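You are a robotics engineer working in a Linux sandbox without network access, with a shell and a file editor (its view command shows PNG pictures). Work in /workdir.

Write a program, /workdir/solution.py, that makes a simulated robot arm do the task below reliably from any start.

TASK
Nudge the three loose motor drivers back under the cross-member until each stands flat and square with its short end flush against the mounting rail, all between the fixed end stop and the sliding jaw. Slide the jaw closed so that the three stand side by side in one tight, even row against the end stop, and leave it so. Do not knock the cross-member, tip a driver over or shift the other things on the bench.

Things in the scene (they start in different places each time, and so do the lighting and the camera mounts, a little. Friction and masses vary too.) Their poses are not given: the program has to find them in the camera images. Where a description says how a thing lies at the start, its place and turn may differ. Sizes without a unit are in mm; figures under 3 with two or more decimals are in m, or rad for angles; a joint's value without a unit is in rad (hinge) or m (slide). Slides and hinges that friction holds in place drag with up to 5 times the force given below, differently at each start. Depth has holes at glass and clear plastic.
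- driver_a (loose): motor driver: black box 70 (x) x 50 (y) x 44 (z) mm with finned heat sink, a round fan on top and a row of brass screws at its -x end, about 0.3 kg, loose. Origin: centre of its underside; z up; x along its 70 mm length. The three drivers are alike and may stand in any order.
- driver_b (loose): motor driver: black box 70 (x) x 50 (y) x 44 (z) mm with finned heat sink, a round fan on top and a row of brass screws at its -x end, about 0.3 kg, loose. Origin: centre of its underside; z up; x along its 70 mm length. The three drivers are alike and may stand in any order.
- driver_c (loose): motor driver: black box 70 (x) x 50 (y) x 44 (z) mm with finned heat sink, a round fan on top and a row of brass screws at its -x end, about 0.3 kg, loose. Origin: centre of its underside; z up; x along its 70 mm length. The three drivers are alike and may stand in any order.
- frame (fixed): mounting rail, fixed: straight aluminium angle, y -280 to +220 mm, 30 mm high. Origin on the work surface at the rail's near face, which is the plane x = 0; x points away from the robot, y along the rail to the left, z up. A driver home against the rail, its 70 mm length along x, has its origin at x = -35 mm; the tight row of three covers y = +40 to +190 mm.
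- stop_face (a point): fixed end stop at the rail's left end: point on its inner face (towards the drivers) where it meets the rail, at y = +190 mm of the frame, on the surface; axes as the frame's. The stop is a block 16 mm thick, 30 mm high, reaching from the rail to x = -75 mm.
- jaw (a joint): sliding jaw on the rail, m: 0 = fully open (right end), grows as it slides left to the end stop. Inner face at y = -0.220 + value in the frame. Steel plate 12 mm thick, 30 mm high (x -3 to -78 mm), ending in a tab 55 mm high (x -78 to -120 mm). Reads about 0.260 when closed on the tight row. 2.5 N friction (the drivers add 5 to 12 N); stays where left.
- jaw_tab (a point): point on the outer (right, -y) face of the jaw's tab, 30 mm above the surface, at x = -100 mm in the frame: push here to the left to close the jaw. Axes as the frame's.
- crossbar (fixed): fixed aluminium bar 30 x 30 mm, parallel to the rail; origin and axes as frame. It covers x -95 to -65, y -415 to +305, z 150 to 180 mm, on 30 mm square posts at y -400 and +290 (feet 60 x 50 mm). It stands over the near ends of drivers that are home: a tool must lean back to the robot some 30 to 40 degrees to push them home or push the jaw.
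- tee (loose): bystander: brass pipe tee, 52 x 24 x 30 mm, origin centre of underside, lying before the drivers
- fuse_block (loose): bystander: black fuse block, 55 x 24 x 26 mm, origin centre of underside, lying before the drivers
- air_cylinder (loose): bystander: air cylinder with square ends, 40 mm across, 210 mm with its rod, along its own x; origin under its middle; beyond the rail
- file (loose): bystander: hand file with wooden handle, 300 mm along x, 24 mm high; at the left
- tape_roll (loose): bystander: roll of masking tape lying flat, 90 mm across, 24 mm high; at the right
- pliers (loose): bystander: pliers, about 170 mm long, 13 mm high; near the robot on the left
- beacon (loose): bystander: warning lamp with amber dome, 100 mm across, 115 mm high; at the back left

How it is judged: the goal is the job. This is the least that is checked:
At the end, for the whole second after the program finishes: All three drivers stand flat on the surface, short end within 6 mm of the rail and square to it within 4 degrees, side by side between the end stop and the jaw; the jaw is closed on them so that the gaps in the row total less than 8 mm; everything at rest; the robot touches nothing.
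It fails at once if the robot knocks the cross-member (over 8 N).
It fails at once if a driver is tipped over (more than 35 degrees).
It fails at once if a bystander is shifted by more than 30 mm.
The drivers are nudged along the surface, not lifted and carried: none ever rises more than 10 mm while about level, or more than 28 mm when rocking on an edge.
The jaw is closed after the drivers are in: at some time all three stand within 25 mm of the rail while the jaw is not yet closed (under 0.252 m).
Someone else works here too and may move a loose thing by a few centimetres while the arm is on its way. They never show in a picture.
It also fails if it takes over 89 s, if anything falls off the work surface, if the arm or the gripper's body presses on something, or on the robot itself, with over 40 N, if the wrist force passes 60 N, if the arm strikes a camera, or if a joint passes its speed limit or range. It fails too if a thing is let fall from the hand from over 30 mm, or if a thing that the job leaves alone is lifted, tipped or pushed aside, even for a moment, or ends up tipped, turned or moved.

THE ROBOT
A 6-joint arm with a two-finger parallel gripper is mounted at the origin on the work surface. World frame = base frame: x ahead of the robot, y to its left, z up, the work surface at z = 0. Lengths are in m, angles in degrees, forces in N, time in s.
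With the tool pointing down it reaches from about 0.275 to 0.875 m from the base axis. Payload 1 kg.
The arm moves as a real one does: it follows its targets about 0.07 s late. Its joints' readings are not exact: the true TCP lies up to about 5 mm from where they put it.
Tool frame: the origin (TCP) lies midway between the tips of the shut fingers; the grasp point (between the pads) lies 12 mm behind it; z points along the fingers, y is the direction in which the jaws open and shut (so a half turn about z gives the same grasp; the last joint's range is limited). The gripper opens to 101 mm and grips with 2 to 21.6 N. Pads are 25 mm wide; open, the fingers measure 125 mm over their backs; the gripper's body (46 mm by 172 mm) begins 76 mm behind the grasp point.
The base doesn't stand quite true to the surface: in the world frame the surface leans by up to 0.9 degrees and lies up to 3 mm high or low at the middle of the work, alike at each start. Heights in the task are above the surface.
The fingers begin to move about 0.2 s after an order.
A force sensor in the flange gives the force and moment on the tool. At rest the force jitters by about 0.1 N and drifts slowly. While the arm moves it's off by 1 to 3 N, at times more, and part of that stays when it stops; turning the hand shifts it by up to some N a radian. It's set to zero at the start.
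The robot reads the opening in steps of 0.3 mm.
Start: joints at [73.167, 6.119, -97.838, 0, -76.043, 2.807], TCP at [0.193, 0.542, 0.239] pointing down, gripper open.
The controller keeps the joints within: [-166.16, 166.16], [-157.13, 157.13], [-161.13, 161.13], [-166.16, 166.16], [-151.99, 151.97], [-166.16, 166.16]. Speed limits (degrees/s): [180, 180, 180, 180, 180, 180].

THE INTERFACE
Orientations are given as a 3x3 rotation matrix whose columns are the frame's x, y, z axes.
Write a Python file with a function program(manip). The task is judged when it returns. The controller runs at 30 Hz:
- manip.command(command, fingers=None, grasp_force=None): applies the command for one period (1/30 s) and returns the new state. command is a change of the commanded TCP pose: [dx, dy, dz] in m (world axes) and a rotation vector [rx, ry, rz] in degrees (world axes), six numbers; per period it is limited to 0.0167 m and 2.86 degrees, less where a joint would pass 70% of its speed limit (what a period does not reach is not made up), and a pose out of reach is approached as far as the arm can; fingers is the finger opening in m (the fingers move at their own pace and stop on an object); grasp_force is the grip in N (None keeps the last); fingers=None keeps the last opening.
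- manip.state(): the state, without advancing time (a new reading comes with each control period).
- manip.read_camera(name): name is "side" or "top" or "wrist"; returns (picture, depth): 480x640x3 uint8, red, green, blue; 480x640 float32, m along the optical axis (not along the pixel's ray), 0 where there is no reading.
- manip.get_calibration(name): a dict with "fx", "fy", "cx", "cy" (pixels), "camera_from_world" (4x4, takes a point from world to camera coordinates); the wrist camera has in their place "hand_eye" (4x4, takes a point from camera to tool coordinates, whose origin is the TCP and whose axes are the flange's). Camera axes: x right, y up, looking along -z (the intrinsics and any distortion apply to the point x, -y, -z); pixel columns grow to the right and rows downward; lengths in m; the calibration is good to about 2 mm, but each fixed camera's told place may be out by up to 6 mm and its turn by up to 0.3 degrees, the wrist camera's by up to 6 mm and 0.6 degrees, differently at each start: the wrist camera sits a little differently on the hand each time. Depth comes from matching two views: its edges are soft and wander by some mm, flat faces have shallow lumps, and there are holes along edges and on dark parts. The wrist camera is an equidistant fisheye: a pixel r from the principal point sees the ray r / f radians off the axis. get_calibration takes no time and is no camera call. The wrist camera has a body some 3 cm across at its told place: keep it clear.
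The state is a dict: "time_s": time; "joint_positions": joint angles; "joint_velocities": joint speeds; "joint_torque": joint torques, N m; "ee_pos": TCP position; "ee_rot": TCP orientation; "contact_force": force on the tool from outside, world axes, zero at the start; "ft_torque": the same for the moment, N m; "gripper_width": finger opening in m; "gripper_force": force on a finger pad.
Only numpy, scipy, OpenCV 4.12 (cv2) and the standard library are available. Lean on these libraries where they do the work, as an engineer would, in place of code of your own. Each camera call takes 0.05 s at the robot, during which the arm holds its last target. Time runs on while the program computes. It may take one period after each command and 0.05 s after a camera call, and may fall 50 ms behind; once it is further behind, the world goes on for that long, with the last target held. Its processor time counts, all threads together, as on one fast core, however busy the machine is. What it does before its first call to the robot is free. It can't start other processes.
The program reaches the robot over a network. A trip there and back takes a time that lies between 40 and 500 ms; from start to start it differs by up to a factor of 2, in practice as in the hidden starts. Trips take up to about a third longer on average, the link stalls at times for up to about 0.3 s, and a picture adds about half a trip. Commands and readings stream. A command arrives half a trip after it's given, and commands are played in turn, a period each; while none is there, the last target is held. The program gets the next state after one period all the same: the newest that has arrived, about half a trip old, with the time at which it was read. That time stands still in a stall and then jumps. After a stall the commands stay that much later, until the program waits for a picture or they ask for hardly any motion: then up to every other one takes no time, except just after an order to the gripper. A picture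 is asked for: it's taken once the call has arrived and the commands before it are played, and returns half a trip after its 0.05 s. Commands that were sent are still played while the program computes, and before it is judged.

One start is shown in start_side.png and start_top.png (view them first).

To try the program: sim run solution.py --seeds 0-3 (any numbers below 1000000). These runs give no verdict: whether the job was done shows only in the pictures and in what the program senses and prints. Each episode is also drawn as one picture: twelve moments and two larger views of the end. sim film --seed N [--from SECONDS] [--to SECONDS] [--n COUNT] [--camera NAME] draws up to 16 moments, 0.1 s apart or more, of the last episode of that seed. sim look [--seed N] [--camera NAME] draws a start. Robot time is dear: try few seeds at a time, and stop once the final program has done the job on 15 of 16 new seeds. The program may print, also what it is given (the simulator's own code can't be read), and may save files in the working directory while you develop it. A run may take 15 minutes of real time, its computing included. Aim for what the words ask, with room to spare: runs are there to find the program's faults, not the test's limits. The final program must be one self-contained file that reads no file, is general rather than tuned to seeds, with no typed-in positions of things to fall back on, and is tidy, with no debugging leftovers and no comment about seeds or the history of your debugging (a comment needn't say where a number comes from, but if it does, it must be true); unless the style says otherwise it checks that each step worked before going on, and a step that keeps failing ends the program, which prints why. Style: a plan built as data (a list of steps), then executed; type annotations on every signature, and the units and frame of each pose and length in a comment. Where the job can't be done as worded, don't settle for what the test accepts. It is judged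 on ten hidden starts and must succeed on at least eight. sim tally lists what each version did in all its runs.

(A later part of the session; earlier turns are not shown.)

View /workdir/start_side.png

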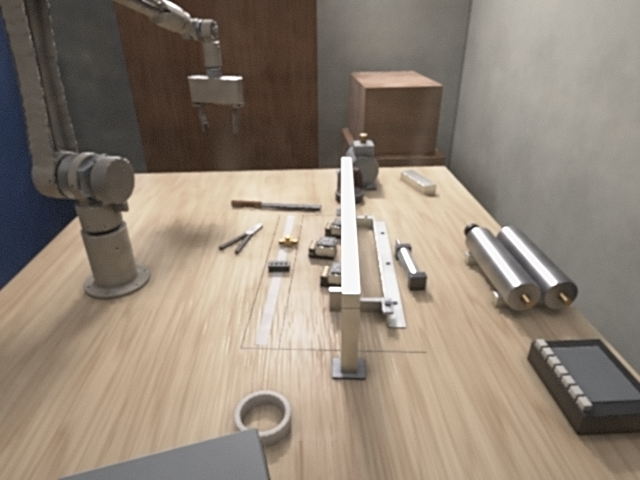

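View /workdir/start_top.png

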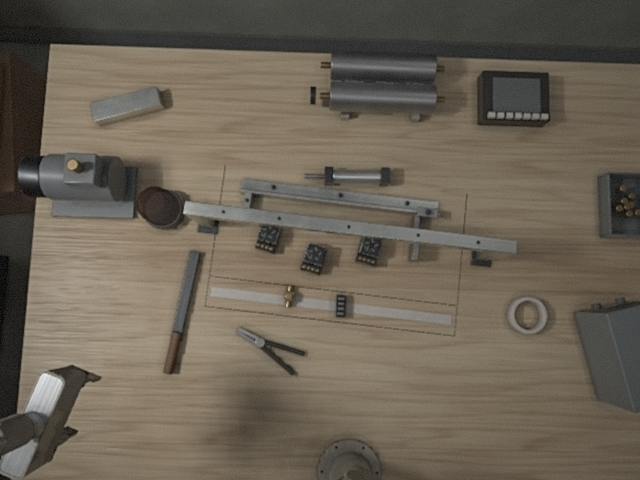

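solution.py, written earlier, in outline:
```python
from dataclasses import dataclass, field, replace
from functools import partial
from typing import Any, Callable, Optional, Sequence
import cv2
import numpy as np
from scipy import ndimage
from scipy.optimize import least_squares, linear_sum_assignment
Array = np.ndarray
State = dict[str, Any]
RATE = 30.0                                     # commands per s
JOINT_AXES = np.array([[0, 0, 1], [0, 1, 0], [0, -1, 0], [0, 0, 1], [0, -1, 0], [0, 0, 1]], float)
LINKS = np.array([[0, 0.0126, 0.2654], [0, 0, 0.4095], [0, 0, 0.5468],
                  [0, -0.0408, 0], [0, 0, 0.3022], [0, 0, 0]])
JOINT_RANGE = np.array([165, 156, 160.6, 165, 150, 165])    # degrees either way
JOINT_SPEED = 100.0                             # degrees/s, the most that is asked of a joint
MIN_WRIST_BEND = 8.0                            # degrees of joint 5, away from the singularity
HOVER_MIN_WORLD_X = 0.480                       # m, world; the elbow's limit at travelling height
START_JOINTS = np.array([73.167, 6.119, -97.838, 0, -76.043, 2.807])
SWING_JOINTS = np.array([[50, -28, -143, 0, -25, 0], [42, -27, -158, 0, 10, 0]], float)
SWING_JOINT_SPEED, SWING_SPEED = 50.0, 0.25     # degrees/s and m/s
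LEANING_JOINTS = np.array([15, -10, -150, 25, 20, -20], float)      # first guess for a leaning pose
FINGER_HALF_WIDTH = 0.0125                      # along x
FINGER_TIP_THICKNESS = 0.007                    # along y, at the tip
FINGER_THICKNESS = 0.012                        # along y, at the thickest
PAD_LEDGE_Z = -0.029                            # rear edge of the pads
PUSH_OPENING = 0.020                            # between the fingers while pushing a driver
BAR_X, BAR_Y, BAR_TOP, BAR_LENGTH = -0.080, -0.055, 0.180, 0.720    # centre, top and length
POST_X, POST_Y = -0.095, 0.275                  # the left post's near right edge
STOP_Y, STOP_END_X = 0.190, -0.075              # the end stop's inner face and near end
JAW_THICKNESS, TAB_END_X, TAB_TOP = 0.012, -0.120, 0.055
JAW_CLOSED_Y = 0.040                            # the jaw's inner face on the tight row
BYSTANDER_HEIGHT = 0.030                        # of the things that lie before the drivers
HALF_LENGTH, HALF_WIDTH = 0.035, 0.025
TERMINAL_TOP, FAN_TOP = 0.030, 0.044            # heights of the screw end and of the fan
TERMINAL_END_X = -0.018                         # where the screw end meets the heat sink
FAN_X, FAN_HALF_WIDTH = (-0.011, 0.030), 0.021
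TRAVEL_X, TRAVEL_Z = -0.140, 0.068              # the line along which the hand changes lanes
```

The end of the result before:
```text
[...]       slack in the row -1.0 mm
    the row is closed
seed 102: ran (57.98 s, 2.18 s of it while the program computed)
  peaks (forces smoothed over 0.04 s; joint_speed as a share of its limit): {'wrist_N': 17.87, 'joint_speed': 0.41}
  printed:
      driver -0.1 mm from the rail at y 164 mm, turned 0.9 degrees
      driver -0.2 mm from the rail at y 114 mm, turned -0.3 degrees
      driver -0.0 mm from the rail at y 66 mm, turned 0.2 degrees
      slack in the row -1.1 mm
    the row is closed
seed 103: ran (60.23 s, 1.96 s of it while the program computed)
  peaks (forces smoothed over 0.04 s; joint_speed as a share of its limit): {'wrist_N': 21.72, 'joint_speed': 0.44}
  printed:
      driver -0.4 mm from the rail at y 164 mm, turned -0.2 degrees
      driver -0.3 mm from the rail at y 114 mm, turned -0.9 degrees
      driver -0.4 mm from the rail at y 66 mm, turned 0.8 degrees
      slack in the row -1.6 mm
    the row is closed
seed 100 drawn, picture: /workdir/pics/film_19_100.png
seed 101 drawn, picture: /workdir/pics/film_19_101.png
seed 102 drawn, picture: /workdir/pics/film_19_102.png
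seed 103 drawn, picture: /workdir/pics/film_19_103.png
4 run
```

```bash
cd /workdir; sim run solution.py --seeds 104-107 > o1.txt; sim run solution.py --seeds 108-111 > o2.txt; cat o1.txt o2.txt | grep -v 'done at\|drawn'
```

```text
seed 104: ran (55.43 s, 1.77 s of it while the program computed)
  peaks (forces smoothed over 0.04 s; joint_speed as a share of its limit): {'wrist_N': 13.85, 'joint_speed': 0.38}
  printed:
      driver -0.3 mm from the rail at y 164 mm, turned 0.2 degrees
      driver -0.4 mm from the rail at y 114 mm, turned -0.0 degrees
      driver -0.2 mm from the rail at y 64 mm, turned 0.1 degrees
      slack in the row -1.3 mm
    the row is closed
seed 105: ran (55.03 s, 1.84 s of it while the program computed)
  peaks (forces smoothed over 0.04 s; joint_speed as a share of its limit): {'wrist_N': 25.63, 'joint_speed': 0.42}
  printed:
      driver -0.8 mm from the rail at y 164 mm, turned 0.2 degrees
      driver -0.8 mm from the rail at y 114 mm, turned -0.8 degrees
      driver -0.8 mm from the rail at y 66 mm, turned -0.1 degrees
      slack in the row -1.9 mm
    the row is closed
seed 106: ran (57.05 s, 1.98 s of it while the program computed)
  peaks (forces smoothed over 0.04 s; joint_speed as a share of its limit): {'wrist_N': 16.58, 'joint_speed': 0.34}
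  printed:
      driver -0.7 mm from the rail at y 164 mm, turned -0.2 degrees
      driver -0.7 mm from the rail at y 114 mm, turned -0.7 degrees
      driver -0.5 mm from the rail at y 66 mm, turned 0.6 degrees
      slack in the row -1.0 mm
    the row is closed
seed 107: ran (64.71 s, 2.01 s of it while the program computed)
  peaks (forces smoothed over 0.04 s; joint_speed as a share of its limit): {'wrist_N': 29.01, 'joint_speed': 0.35}
  printed:
      driver -0.4 mm from the rail at y 164 mm, turned 0.2 degrees
      driver -0.3 mm from the rail at y 114 mm, turned -0.6 degrees
      driver 0.0 mm from the rail at y 66 mm, turned -0.3 degrees
      slack in the row -0.9 mm
    the row is closed
4 run
seed 108: ran (61.46 s, 2.13 s of it while the program computed)
  peaks (forces smoothed over 0.04 s; joint_speed as a share of its limit): {'wrist_N': 23.03, 'joint_speed': 0.38}
  printed:
      driver -1.0 mm from the rail at y 164 mm, turned 0.5 degrees
      driver -1.0 mm from the rail at y 114 mm, turned -0.5 degrees
      driver -0.8 mm from the rail at y 66 mm, turned 0.3 degrees
      slack in the row -2.1 mm
    the row is closed
seed 109: ran (54.59 s, 1.91 s of it while the program computed)
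  peaks (forces smoothed over 0.04 s; joint_speed as a share of its limit): {'wrist_N': 19.58, 'joint_speed': 0.4}
  printed:
      driver 0.3 mm from the rail at y 164 mm, turned -0.3 degrees
      driver 0.1 mm from the rail at y 114 mm, turned -0.1 degrees
      driver 0.0 mm from the rail at y 66 mm, turned 0.4 degrees
      slack in the row -0.8 mm
    the row is closed
seed 110: ran (55.24 s, 1.76 s of it while the program computed)
  peaks (forces smoothed over 0.04 s; joint_speed as a share of its limit): {'wrist_N': 26.72, 'joint_speed': 0.36}
  printed:
      driver -0.9 mm from the rail at y 164 mm, turned -1.2 degrees
      driver -0.6 mm from the rail at y 114 mm, turned -0.6 degrees
      driver -0.4 mm from the rail at y 64 mm, turned -0.6 degrees
      slack in the row -0.7 mm
    the row is closed
seed 111: ran (59.73 s, 2.17 s of it while the program computed)
  peaks (forces smoothed over 0.04 s; joint_speed as a share of its limit): {'wrist_N': 27.86, 'joint_speed': 0.42}
  printed:
      driver -0.7 mm from the rail at y 164 mm, turned -0.6 degrees
      driver -0.6 mm from the rail at y 114 mm, turned -0.0 degrees
      driver -0.6 mm from the rail at y 66 mm, turned -0.3 degrees
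      slack in the row -1.4 mm
    the row is closed
4 run
```

```bash
cd /workdir; sim run solution.py --seeds 112-115 | grep -v 'done at\|drawn'; sim tally; python3 - <<'E'
import cv2,glob,numpy as np
T=[]
for s in range(100,116):
    im=cv2.imread(glob.glob(f'pics/film_*_{s}.png')[0])[675:1125]
    t=np.hstack([im[130:330,130:430],im[110:310,760:1100][:, :]]) ; cv2.putText(t,str(s),(3,14),0,.5,(0,255,255),2);T.append(t)
T+= [T[0]*0]*2
cv2.imwrite('w.png',np.vstack([np.hstack(T[i:i+3]) for i in range(0,18,3)]))
E
```

View /workdir/w.png

```text
seed 112: ran (15.9 s, 1.03 s of it while the program computed)
  peaks (forces smoothed over 0.04 s; joint_speed as a share of its limit): {'wrist_N': 8.28, 'joint_speed': 0.35}
  printed:
    seat the left driver: try 1 of 3 failed: no room or no reach to push the driver 55.3 mm from the rail at y 136 mm, turned 12.8 degrees
    seat the left driver: try 2 of 3 failed: no room or no reach to push the driver 55.1 mm from the rail at y 136 mm, turned 11.8 degrees
    seat the left driver: try 3 of 3 failed: no room or no reach to push the driver 55.2 mm from the rail at y 136 mm, turned 13.3 degrees
    stopped: could not seat the left driver
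seed 113: ran (59.03 s, 1.93 s of it while the program computed)
  peaks (forces smoothed over 0.04 s; joint_speed as a share of its limit): {'wrist_N': 30.22, 'joint_speed': 0.48}
  printed:
      driver 0.4 mm from the rail at y 164 mm, turned 0.4 degrees
      driver 0.3 mm from the rail at y 114 mm, turned -0.0 degrees
      driver 0.3 mm from the rail at y 64 mm, turned -0.4 degrees
      slack in the row 0.2 mm
    the row is closed
seed 114: ran (55.27 s, 1.82 s of it while the program computed)
  peaks (forces smoothed over 0.04 s; joint_speed as a share of its limit): {'wrist_N': 21.83, 'joint_speed': 0.43}
  printed:
      driver -0.3 mm from the rail at y 164 mm, turned 0.1 degrees
      driver -0.1 mm from the rail at y 114 mm, turned -0.1 degrees
      driver -0.4 mm from the rail at y 66 mm, turned 1.2 degrees
      slack in the row -0.9 mm
    the row is closed
seed 115: ran (57.05 s, 2.04 s of it while the program computed)
  peaks (forces smoothed over 0.04 s; joint_speed as a share of its limit): {'wrist_N': 29.27, 'joint_speed': 0.45}
  printed:
      driver -0.0 mm from the rail at y 164 mm, turned -0.6 degrees
      driver 0.0 mm from the rail at y 114 mm, turned -0.5 degrees
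      driver 0.0 mm from the rail at y 64 mm, turned -0.1 degrees
      slack in the row -0.3 mm
    the row is closed
4 run
version 1, probe.py: 4 runs, on seeds 0-3; peak wrist force 0 N, highest fall 0 mm, largest shift of a thing to be left alone 0 mm
version 2, probe2.py: 1 runs, on seeds 0; peak wrist force 1 N, highest fall 0 mm, largest shift of a thing to be left alone 0 mm
version 3, probe3.py: 1 runs, on seeds 1; peak wrist force 24 N, highest fall 0 mm, largest shift of a thing to be left alone 0 mm
version 4, dev.py: 2 runs, on seeds 2-3; peak wrist force 22 N, highest fall 0 mm, largest shift of a thing to be left alone 0 mm
version 5, dev.py: 4 runs, on seeds 4-7; peak wrist force 26 N, highest fall 0 mm, largest shift of a thing to be left alone 0 mm
version 6, devA.py: 1 runs, on seeds 5; peak wrist force 8 N, highest fall 0 mm, largest shift of a thing to be left alone 0 mm
version 7, devB.py: 1 runs, on seeds 4; peak wrist force 16 N, highest fall 0 mm, largest shift of a thing to be left alone 0 mm
version 8, devA.py: 1 runs, on seeds 5; peak wrist force 22 N, highest fall 0 mm, largest shift of a thing to be left alone 0 mm
version 9, solution.py as it stands: 16 runs, on seeds 100-115; peak wrist force 30 N, highest fall 0 mm, largest shift of a thing to be left alone 0 mm
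```

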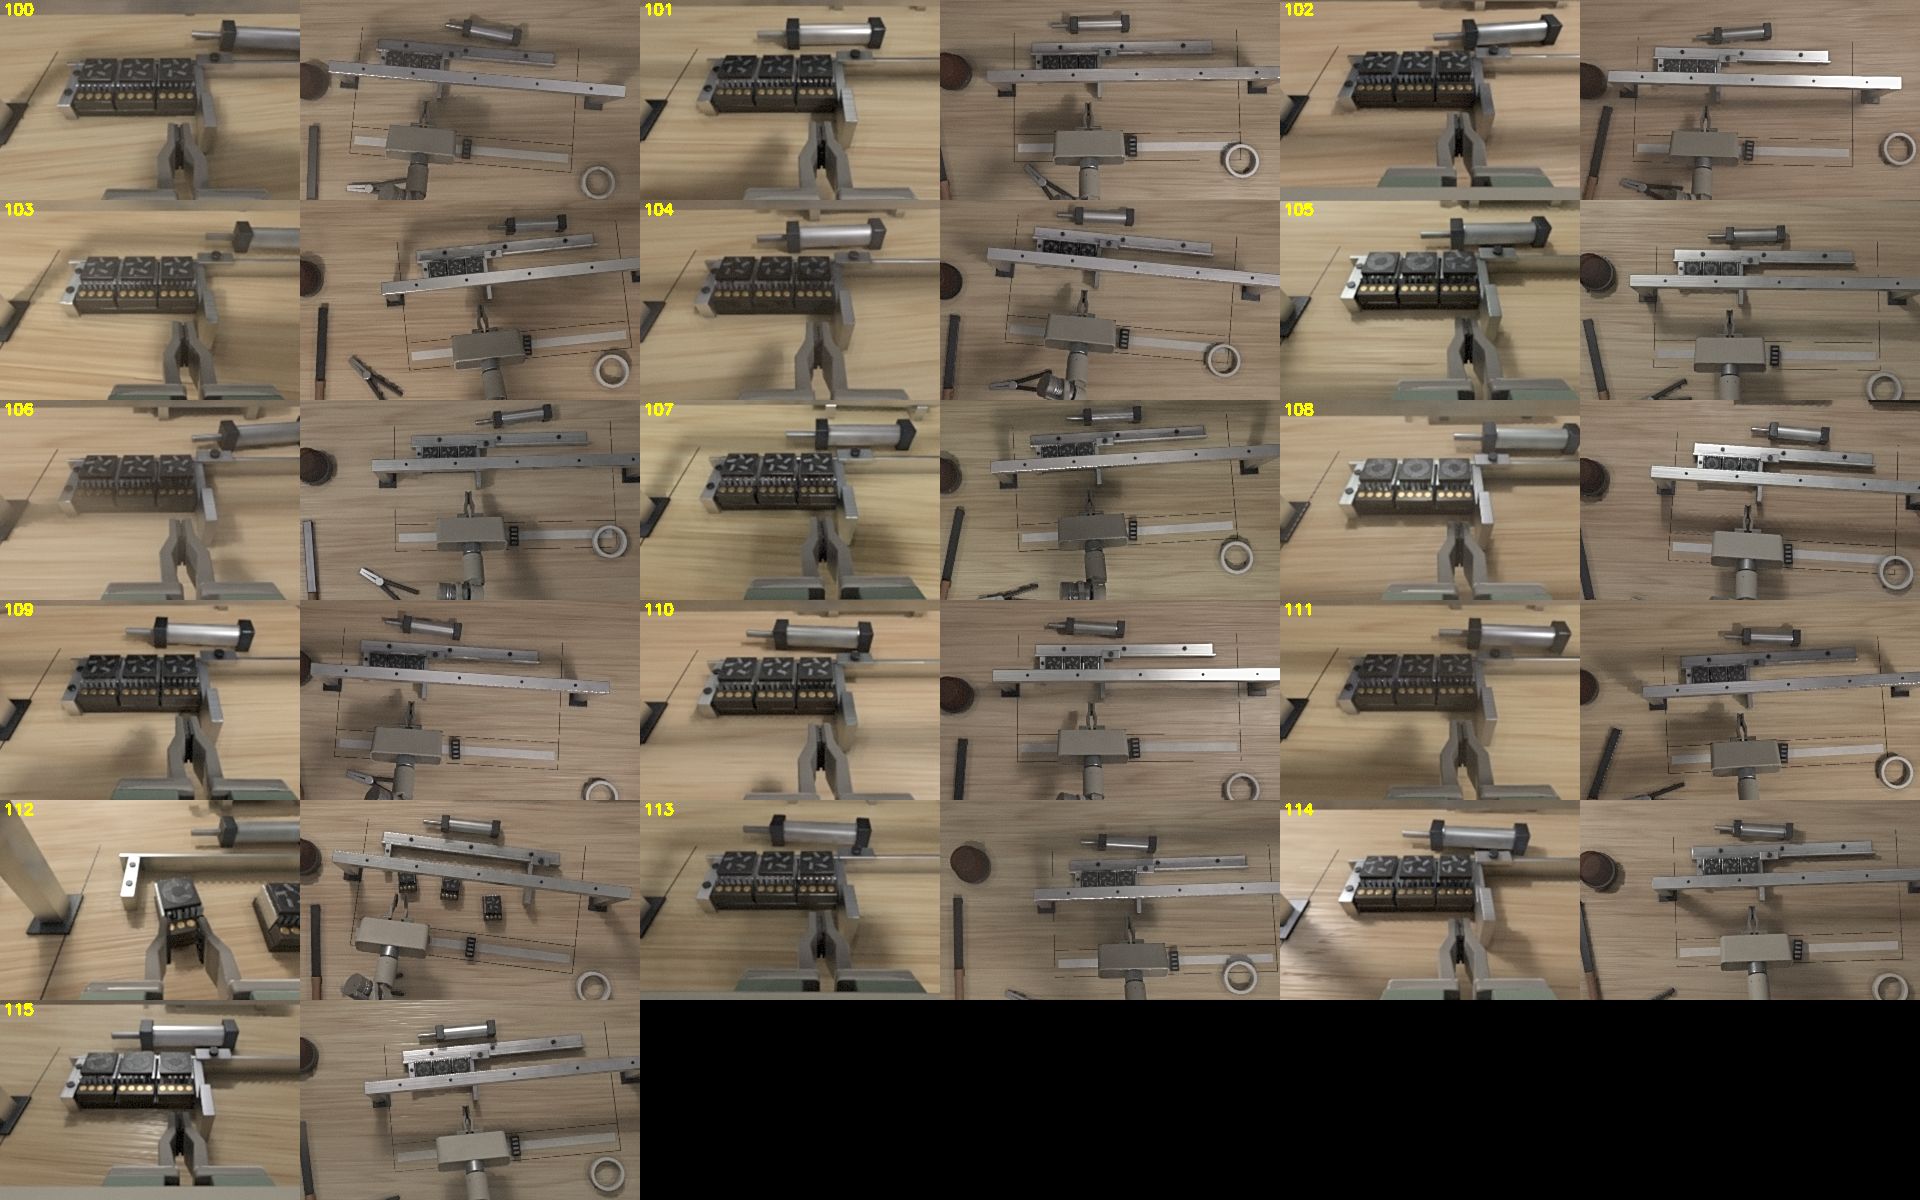

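```bash
cd /workdir; sim film --seed 112 --from 0 --to 15 --n 16 --camera top; sim film --seed 112 --from 4.5 --to 12 --n 16 --camera wrist; ls -t pics | head -3
```

```text
picture: /workdir/pics/part_0_112.png
picture: /workdir/pics/part_1_112.png
part_1_112.png
part_0_112.png
film_31_115.png
```

View /workdir/pics/part_0_112.png

View /workdir/pics/part_1_112.png

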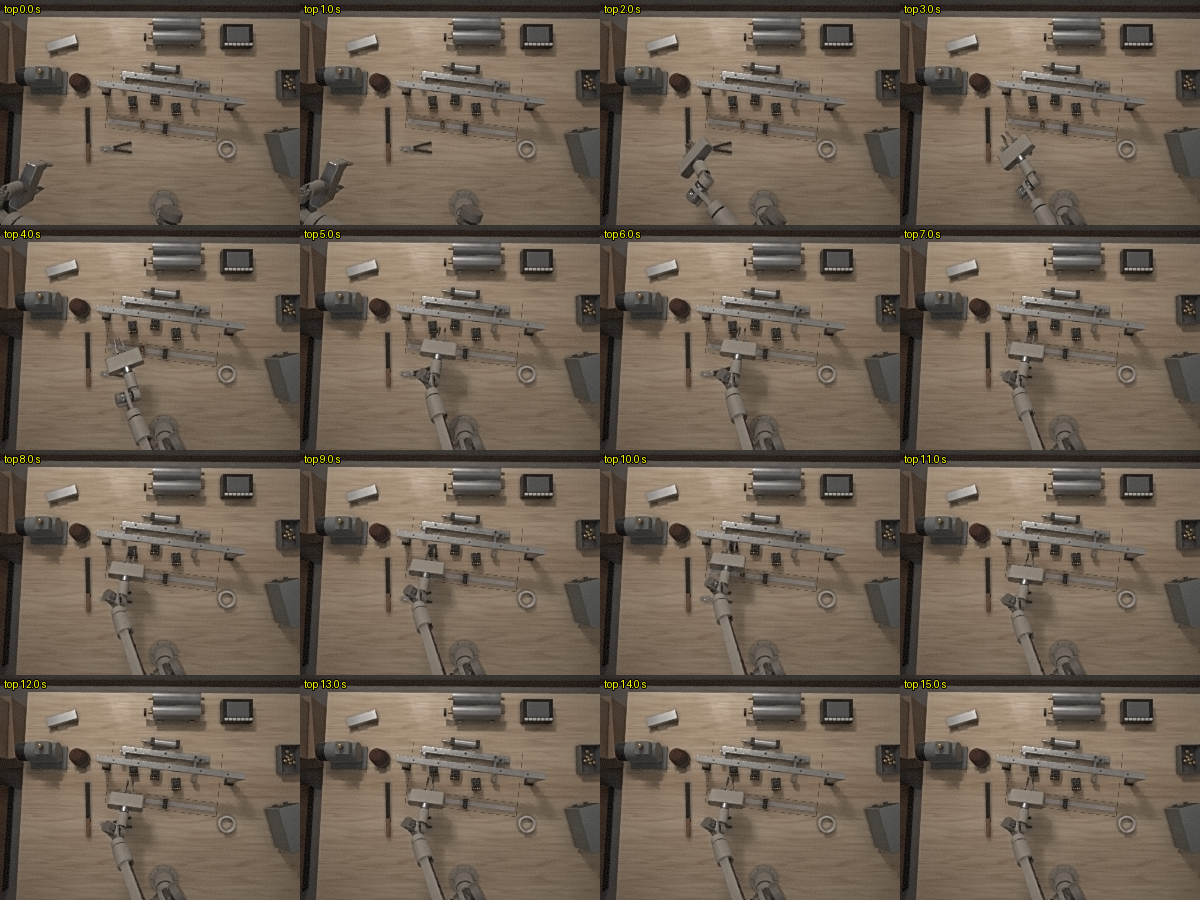

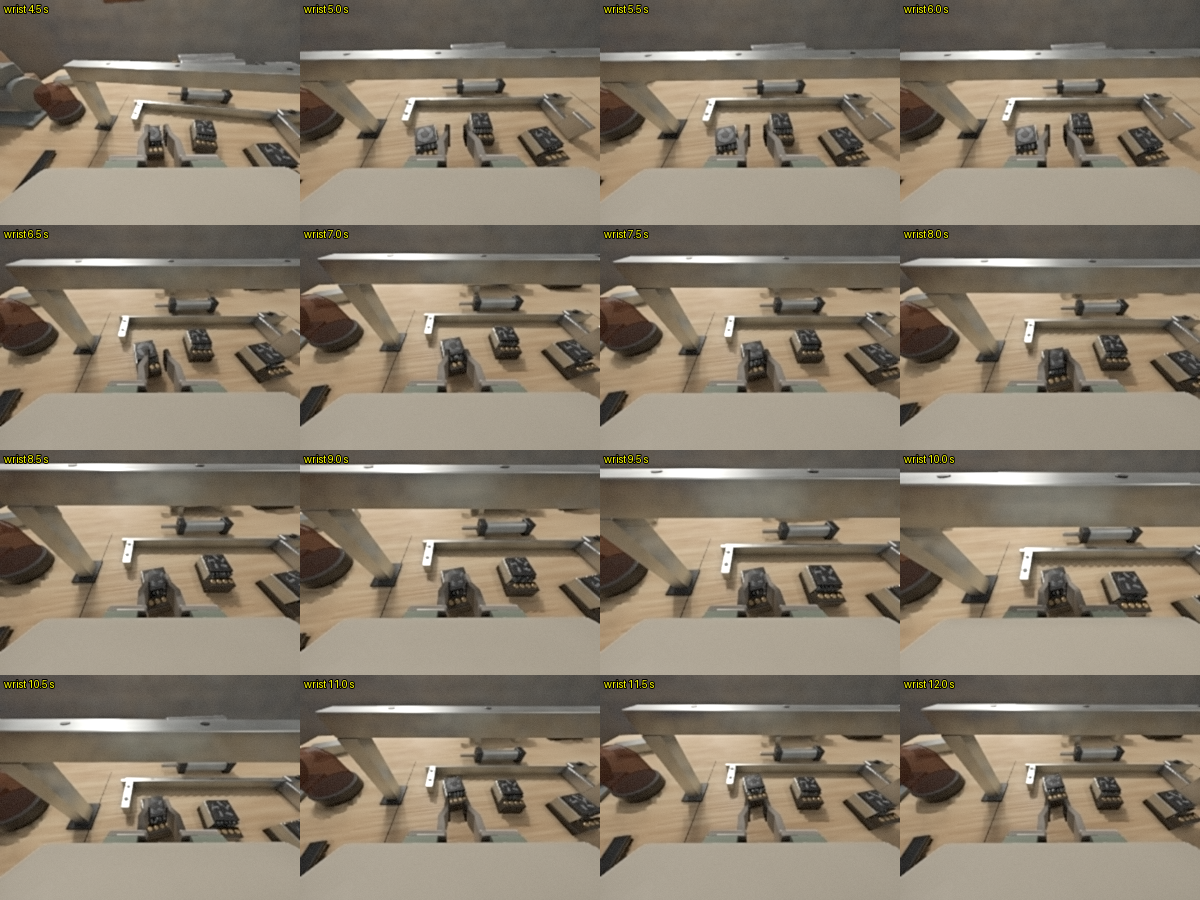

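```bash
cd /workdir; grep -A12 'seed 107: ran' o1.txt | grep done; cat > a7.py <<'E'
from solution import *
import pickle,glob
class M:
    def __init__(s,d): s.d=d;s.T=[p for p in d['pics'] if p[0]=='top'];s.i=0
    def get_calibration(s,n): return s.d[n[0]+'cal']
    def read_camera(s,n): return s.T[s.i][1:3]
for f in sorted(glob.glob('data/r*.pkl')):
    m=M(pickle.load(open(f,'rb')));j=Job(m);j.survey()
    for m.i in range(0,2):
        if m.i: j.look_from_top(j.top_cloud())
        c=j.scene.clutter;g=c[(c[:,0]>-.205)&(abs(c[:,1])<.19)]
        print(f,m.i,len(c),'stray',len(g),(g[:6]*1000).round().astype(int).tolist())
E
python3 a7.py
```

```text
    survey the bench: done at 0.5 s
    calibrate the wrist camera: done at 0.7 s
    lean in: done at 4.9 s
    register the fixture: done at 5.4 s
    seat the left driver: done at 17.2 s
    seat the middle driver: done at 33.4 s
    seat the right driver: done at 46.3 s
    confirm the drivers: done at 48.9 s
    close the jaw: done at 61.6 s
data/r6471_29.pkl 0 480 stray 0 []
data/r6471_29.pkl 1 471 stray 0 []
data/r6574_743.pkl 0 363 stray 0 []
data/r6574_743.pkl 1 357 stray 0 []
data/r6590_785.pkl 0 513 stray 0 []
data/r6590_785.pkl 1 498 stray 0 []
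data/r6671_48.pkl 0 298 stray 0 []
data/r6671_48.pkl 1 294 stray 0 []
data/r6717_406.pkl 0 332 stray 0 []
data/r6717_406.pkl 1 340 stray 0 []
data/r6906_327.pkl 0 320 stray 0 []
data/r6906_327.pkl 1 326 stray 0 []
```

```bash
cd /workdir; cat > hookC.py <<'E'
def HOOK(job,plan):
    def cs(i):
        s=job.candidate_strokes(i)[0];c=job.scene.clutter;g=c[(c[:,0]>-.205)&(abs(c[:,1])<.19)]
        print(s.start,job.is_clear(s.start,i),job.is_reachable([job.hover_place(*s.start[:2]),*s.way_down()]),len(c),(g*1000).round().astype(int).tolist()[:30]);raise OutOfTime
    job.choose_stroke=cs
    return plan
E
cat solution.py devtail.py hookC.py > devC.py; sim run devC.py --seeds 112
```

```text
seed 112: ran (9.03 s, 0.58 s of it while the program computed)
  peaks (forces smoothed over 0.04 s; joint_speed as a share of its limit): {'wrist_N': 2.46, 'joint_speed': 0.35}
  printed:
    survey the bench: done at 0.4 s
    calibrate the wrist camera: done at 0.6 s
       top [0.668 0.036 0.008] -6.5 93.8 132 12.0 | 59.0 14 0.0 | 101.8 -110 12.0 jaw -189.7 cam [-0.3 -3.5 -0.6] trip 0.63
    info: done at 0.6 s
    lean in: done at 4.9 s
    register the fixture: done at 5.4 s
       t=7.1 tcp [-160.  132.   68.] *98.9 136 13.8 | *61.4 14 0.7 |  101.8 -110 12.0 jaw -189.7
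    [-0.18997321  0.12756411  0.018     ] True True 348 []
    stopped: no time left to seat the left driver
    FAILED
    data/r6676_364.pkl rail shift [ 0.7 -4.6 -9. ]
seed 112 drawn, picture: /workdir/pics/film_32_112.png
1 run
```

```bash
cd /workdir; cat > a8.py <<'E'
from solution import *
import pickle,glob
class M:
    def __init__(s,d): s.d=d;s.T=[p for p in d['pics'] if p[0]=='top'];s.i=0
    def get_calibration(s,n): return s.d[n[0]+'cal']
    def read_camera(s,n): return s.T[s.i][1:3]
for f in sorted(glob.glob('data/r*.pkl')):
    m=M(pickle.load(open(f,'rb')));j=Job(m);j.survey()
    for m.i in range(len(m.T)):
        c=j.scene.top_rail.to_local(j.top_cloud());hid=ndimage.binary_dilation(c[...,2]>TAB_TOP,iterations=5)
        k=~hid&within(c,(-.33,-.14),(-.3,.3),(.012,TAB_TOP));lab,n=ndimage.label(k,np.ones((3,3)))
        small=[(int((lab==i).sum()),(c[lab==i].mean(0)*1000).round().astype(int).tolist()) for i in range(1,n+1) if (lab==i).sum()<15]
        # largest reach of driver pixels outside the struck footprint
        ex=[]
        if m.i<2:
          for d in j.scene.drivers:
            o=np.abs(d.pose().to_local(c[k]));e=np.maximum(o[:,0]-HALF_LENGTH,o[:,1]-HALF_WIDTH);e=e[e<.025];ex.append(round(e.max()*1000) if len(e) else None)
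        g=c[~hid&within(c,(-.33,-.14),(-.3,.3),(-.02,.012))][:,2]
        print(f[5:],m.i,small,ex,'ground sd %.1f'%(g.std()*1000))
E
python3 a8.py
```

```text
r6471_29.pkl 0 [(6, [-281, 242, 12])] [4, 4, 4] ground sd 2.3
r6471_29.pkl 1 [(1, [-271, 237, 12]), (1, [-291, 255, 12]), (12, [-305, 274, 13])] [3, 5, 5] ground sd 2.4
r6471_29.pkl 2 [(1, [-279, 167, 13]), (3, [-298, 261, 13])] [] ground sd 2.2
r6471_29.pkl 3 [(14, [-295, 258, 13]), (2, [-299, 93, 22]), (4, [-297, 42, 26]), (1, [-301, 50, 12])] [] ground sd 2.3
r6471_29.pkl 4 [(3, [-205, 152, 17]), (1, [-291, 252, 12])] [] ground sd 2.1
r6574_743.pkl 0 [] [None, 5, None] ground sd 1.9
r6574_743.pkl 1 [] [4, 5, None] ground sd 1.8
r6574_743.pkl 2 [(1, [-248, 238, 15]), (3, [-247, 202, 22])] [] ground sd 1.9
r6574_743.pkl 3 [(3, [-265, 100, 13])] [] ground sd 1.8
r6574_743.pkl 4 [(1, [-200, 169, 15])] [] ground sd 1.7
r6590_785.pkl 0 [(4, [-329, 278, 13])] [5, 3, None] ground sd 2.2
r6590_785.pkl 1 [] [5, 1, None] ground sd 2.1
r6590_785.pkl 2 [] [] ground sd 2.2
r6590_785.pkl 3 [(4, [-297, 92, 14]), (3, [-313, 97, 24])] [] ground sd 2.0
r6590_785.pkl 4 [] [] ground sd 1.9
r6671_48.pkl 0 [] [4, 3, 5] ground sd 2.1
r6671_48.pkl 1 [] [3, 4, 5] ground sd 2.0
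r6671_48.pkl 2 [] [] ground sd 2.1
r6671_48.pkl 3 [(7, [-287, 111, 23])] [] ground sd 1.8
r6671_48.pkl 4 [(2, [-200, -27, 13])] [] ground sd 1.8
r6676_364.pkl 0 [] [5, None, 7] ground sd 1.8
r6676_364.pkl 1 [] [4, None, 3] ground sd 1.8
r6676_364.pkl 2 [(2, [-222, 48, 13])] [] ground sd 1.9
r6717_406.pkl 0 [] [4, 5, 3] ground sd 2.0
r6717_406.pkl 1 [] [25, 4, 3] ground sd 1.9
r6717_406.pkl 2 [(3, [-224, 58, 14]), (10, [-243, 55, 15])] [] ground sd 1.9
r6717_406.pkl 3 [] [] ground sd 1.6
r6717_406.pkl 4 [] [] ground sd 1.7
r6906_327.pkl 0 [] [None, 0, None] ground sd 1.9
r6906_327.pkl 1 [] [None, 1, None] ground sd 1.8
r6906_327.pkl 2 [(2, [-243, 190, 13])] [] ground sd 1.9
r6906_327.pkl 3 [(11, [-258, 74, 15])] [] ground sd 1.7
r6906_327.pkl 4 [] [] ground sd 1.7
r6906_327.pkl 5 [(1, [-240, 179, 14]), (3, [-247, 168, 20]), (4, [-259, 216, 15])] [] ground sd 1.9
r6906_327.pkl 6 [] [] ground sd 1.8
```

```bash
cd /workdir; rm -rf data __pycache__ a[1-8].py ed*.py dev*.py hook*.py probe*.py cmp.py fitk.py fplot.py kin.py off.py sw.py viz.py o1.txt o2.txt v.png w.png; ls; sim tally | tail -3
```

```text
pics
solution.py
start_side.png
start_top.png
version 8, devA.py: 1 runs, on seeds 5; peak wrist force 22 N, highest fall 0 mm, largest shift of a thing to be left alone 0 mm
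version 9, solution.py as it stands: 16 runs, on seeds 100-115; peak wrist force 30 N, highest fall 0 mm, largest shift of a thing to be left alone 0 mm
version 10, devC.py: 1 runs, on seeds 112; peak wrist force 2 N, highest fall 0 mm, largest shift of a thing to be left alone 0 mm
```

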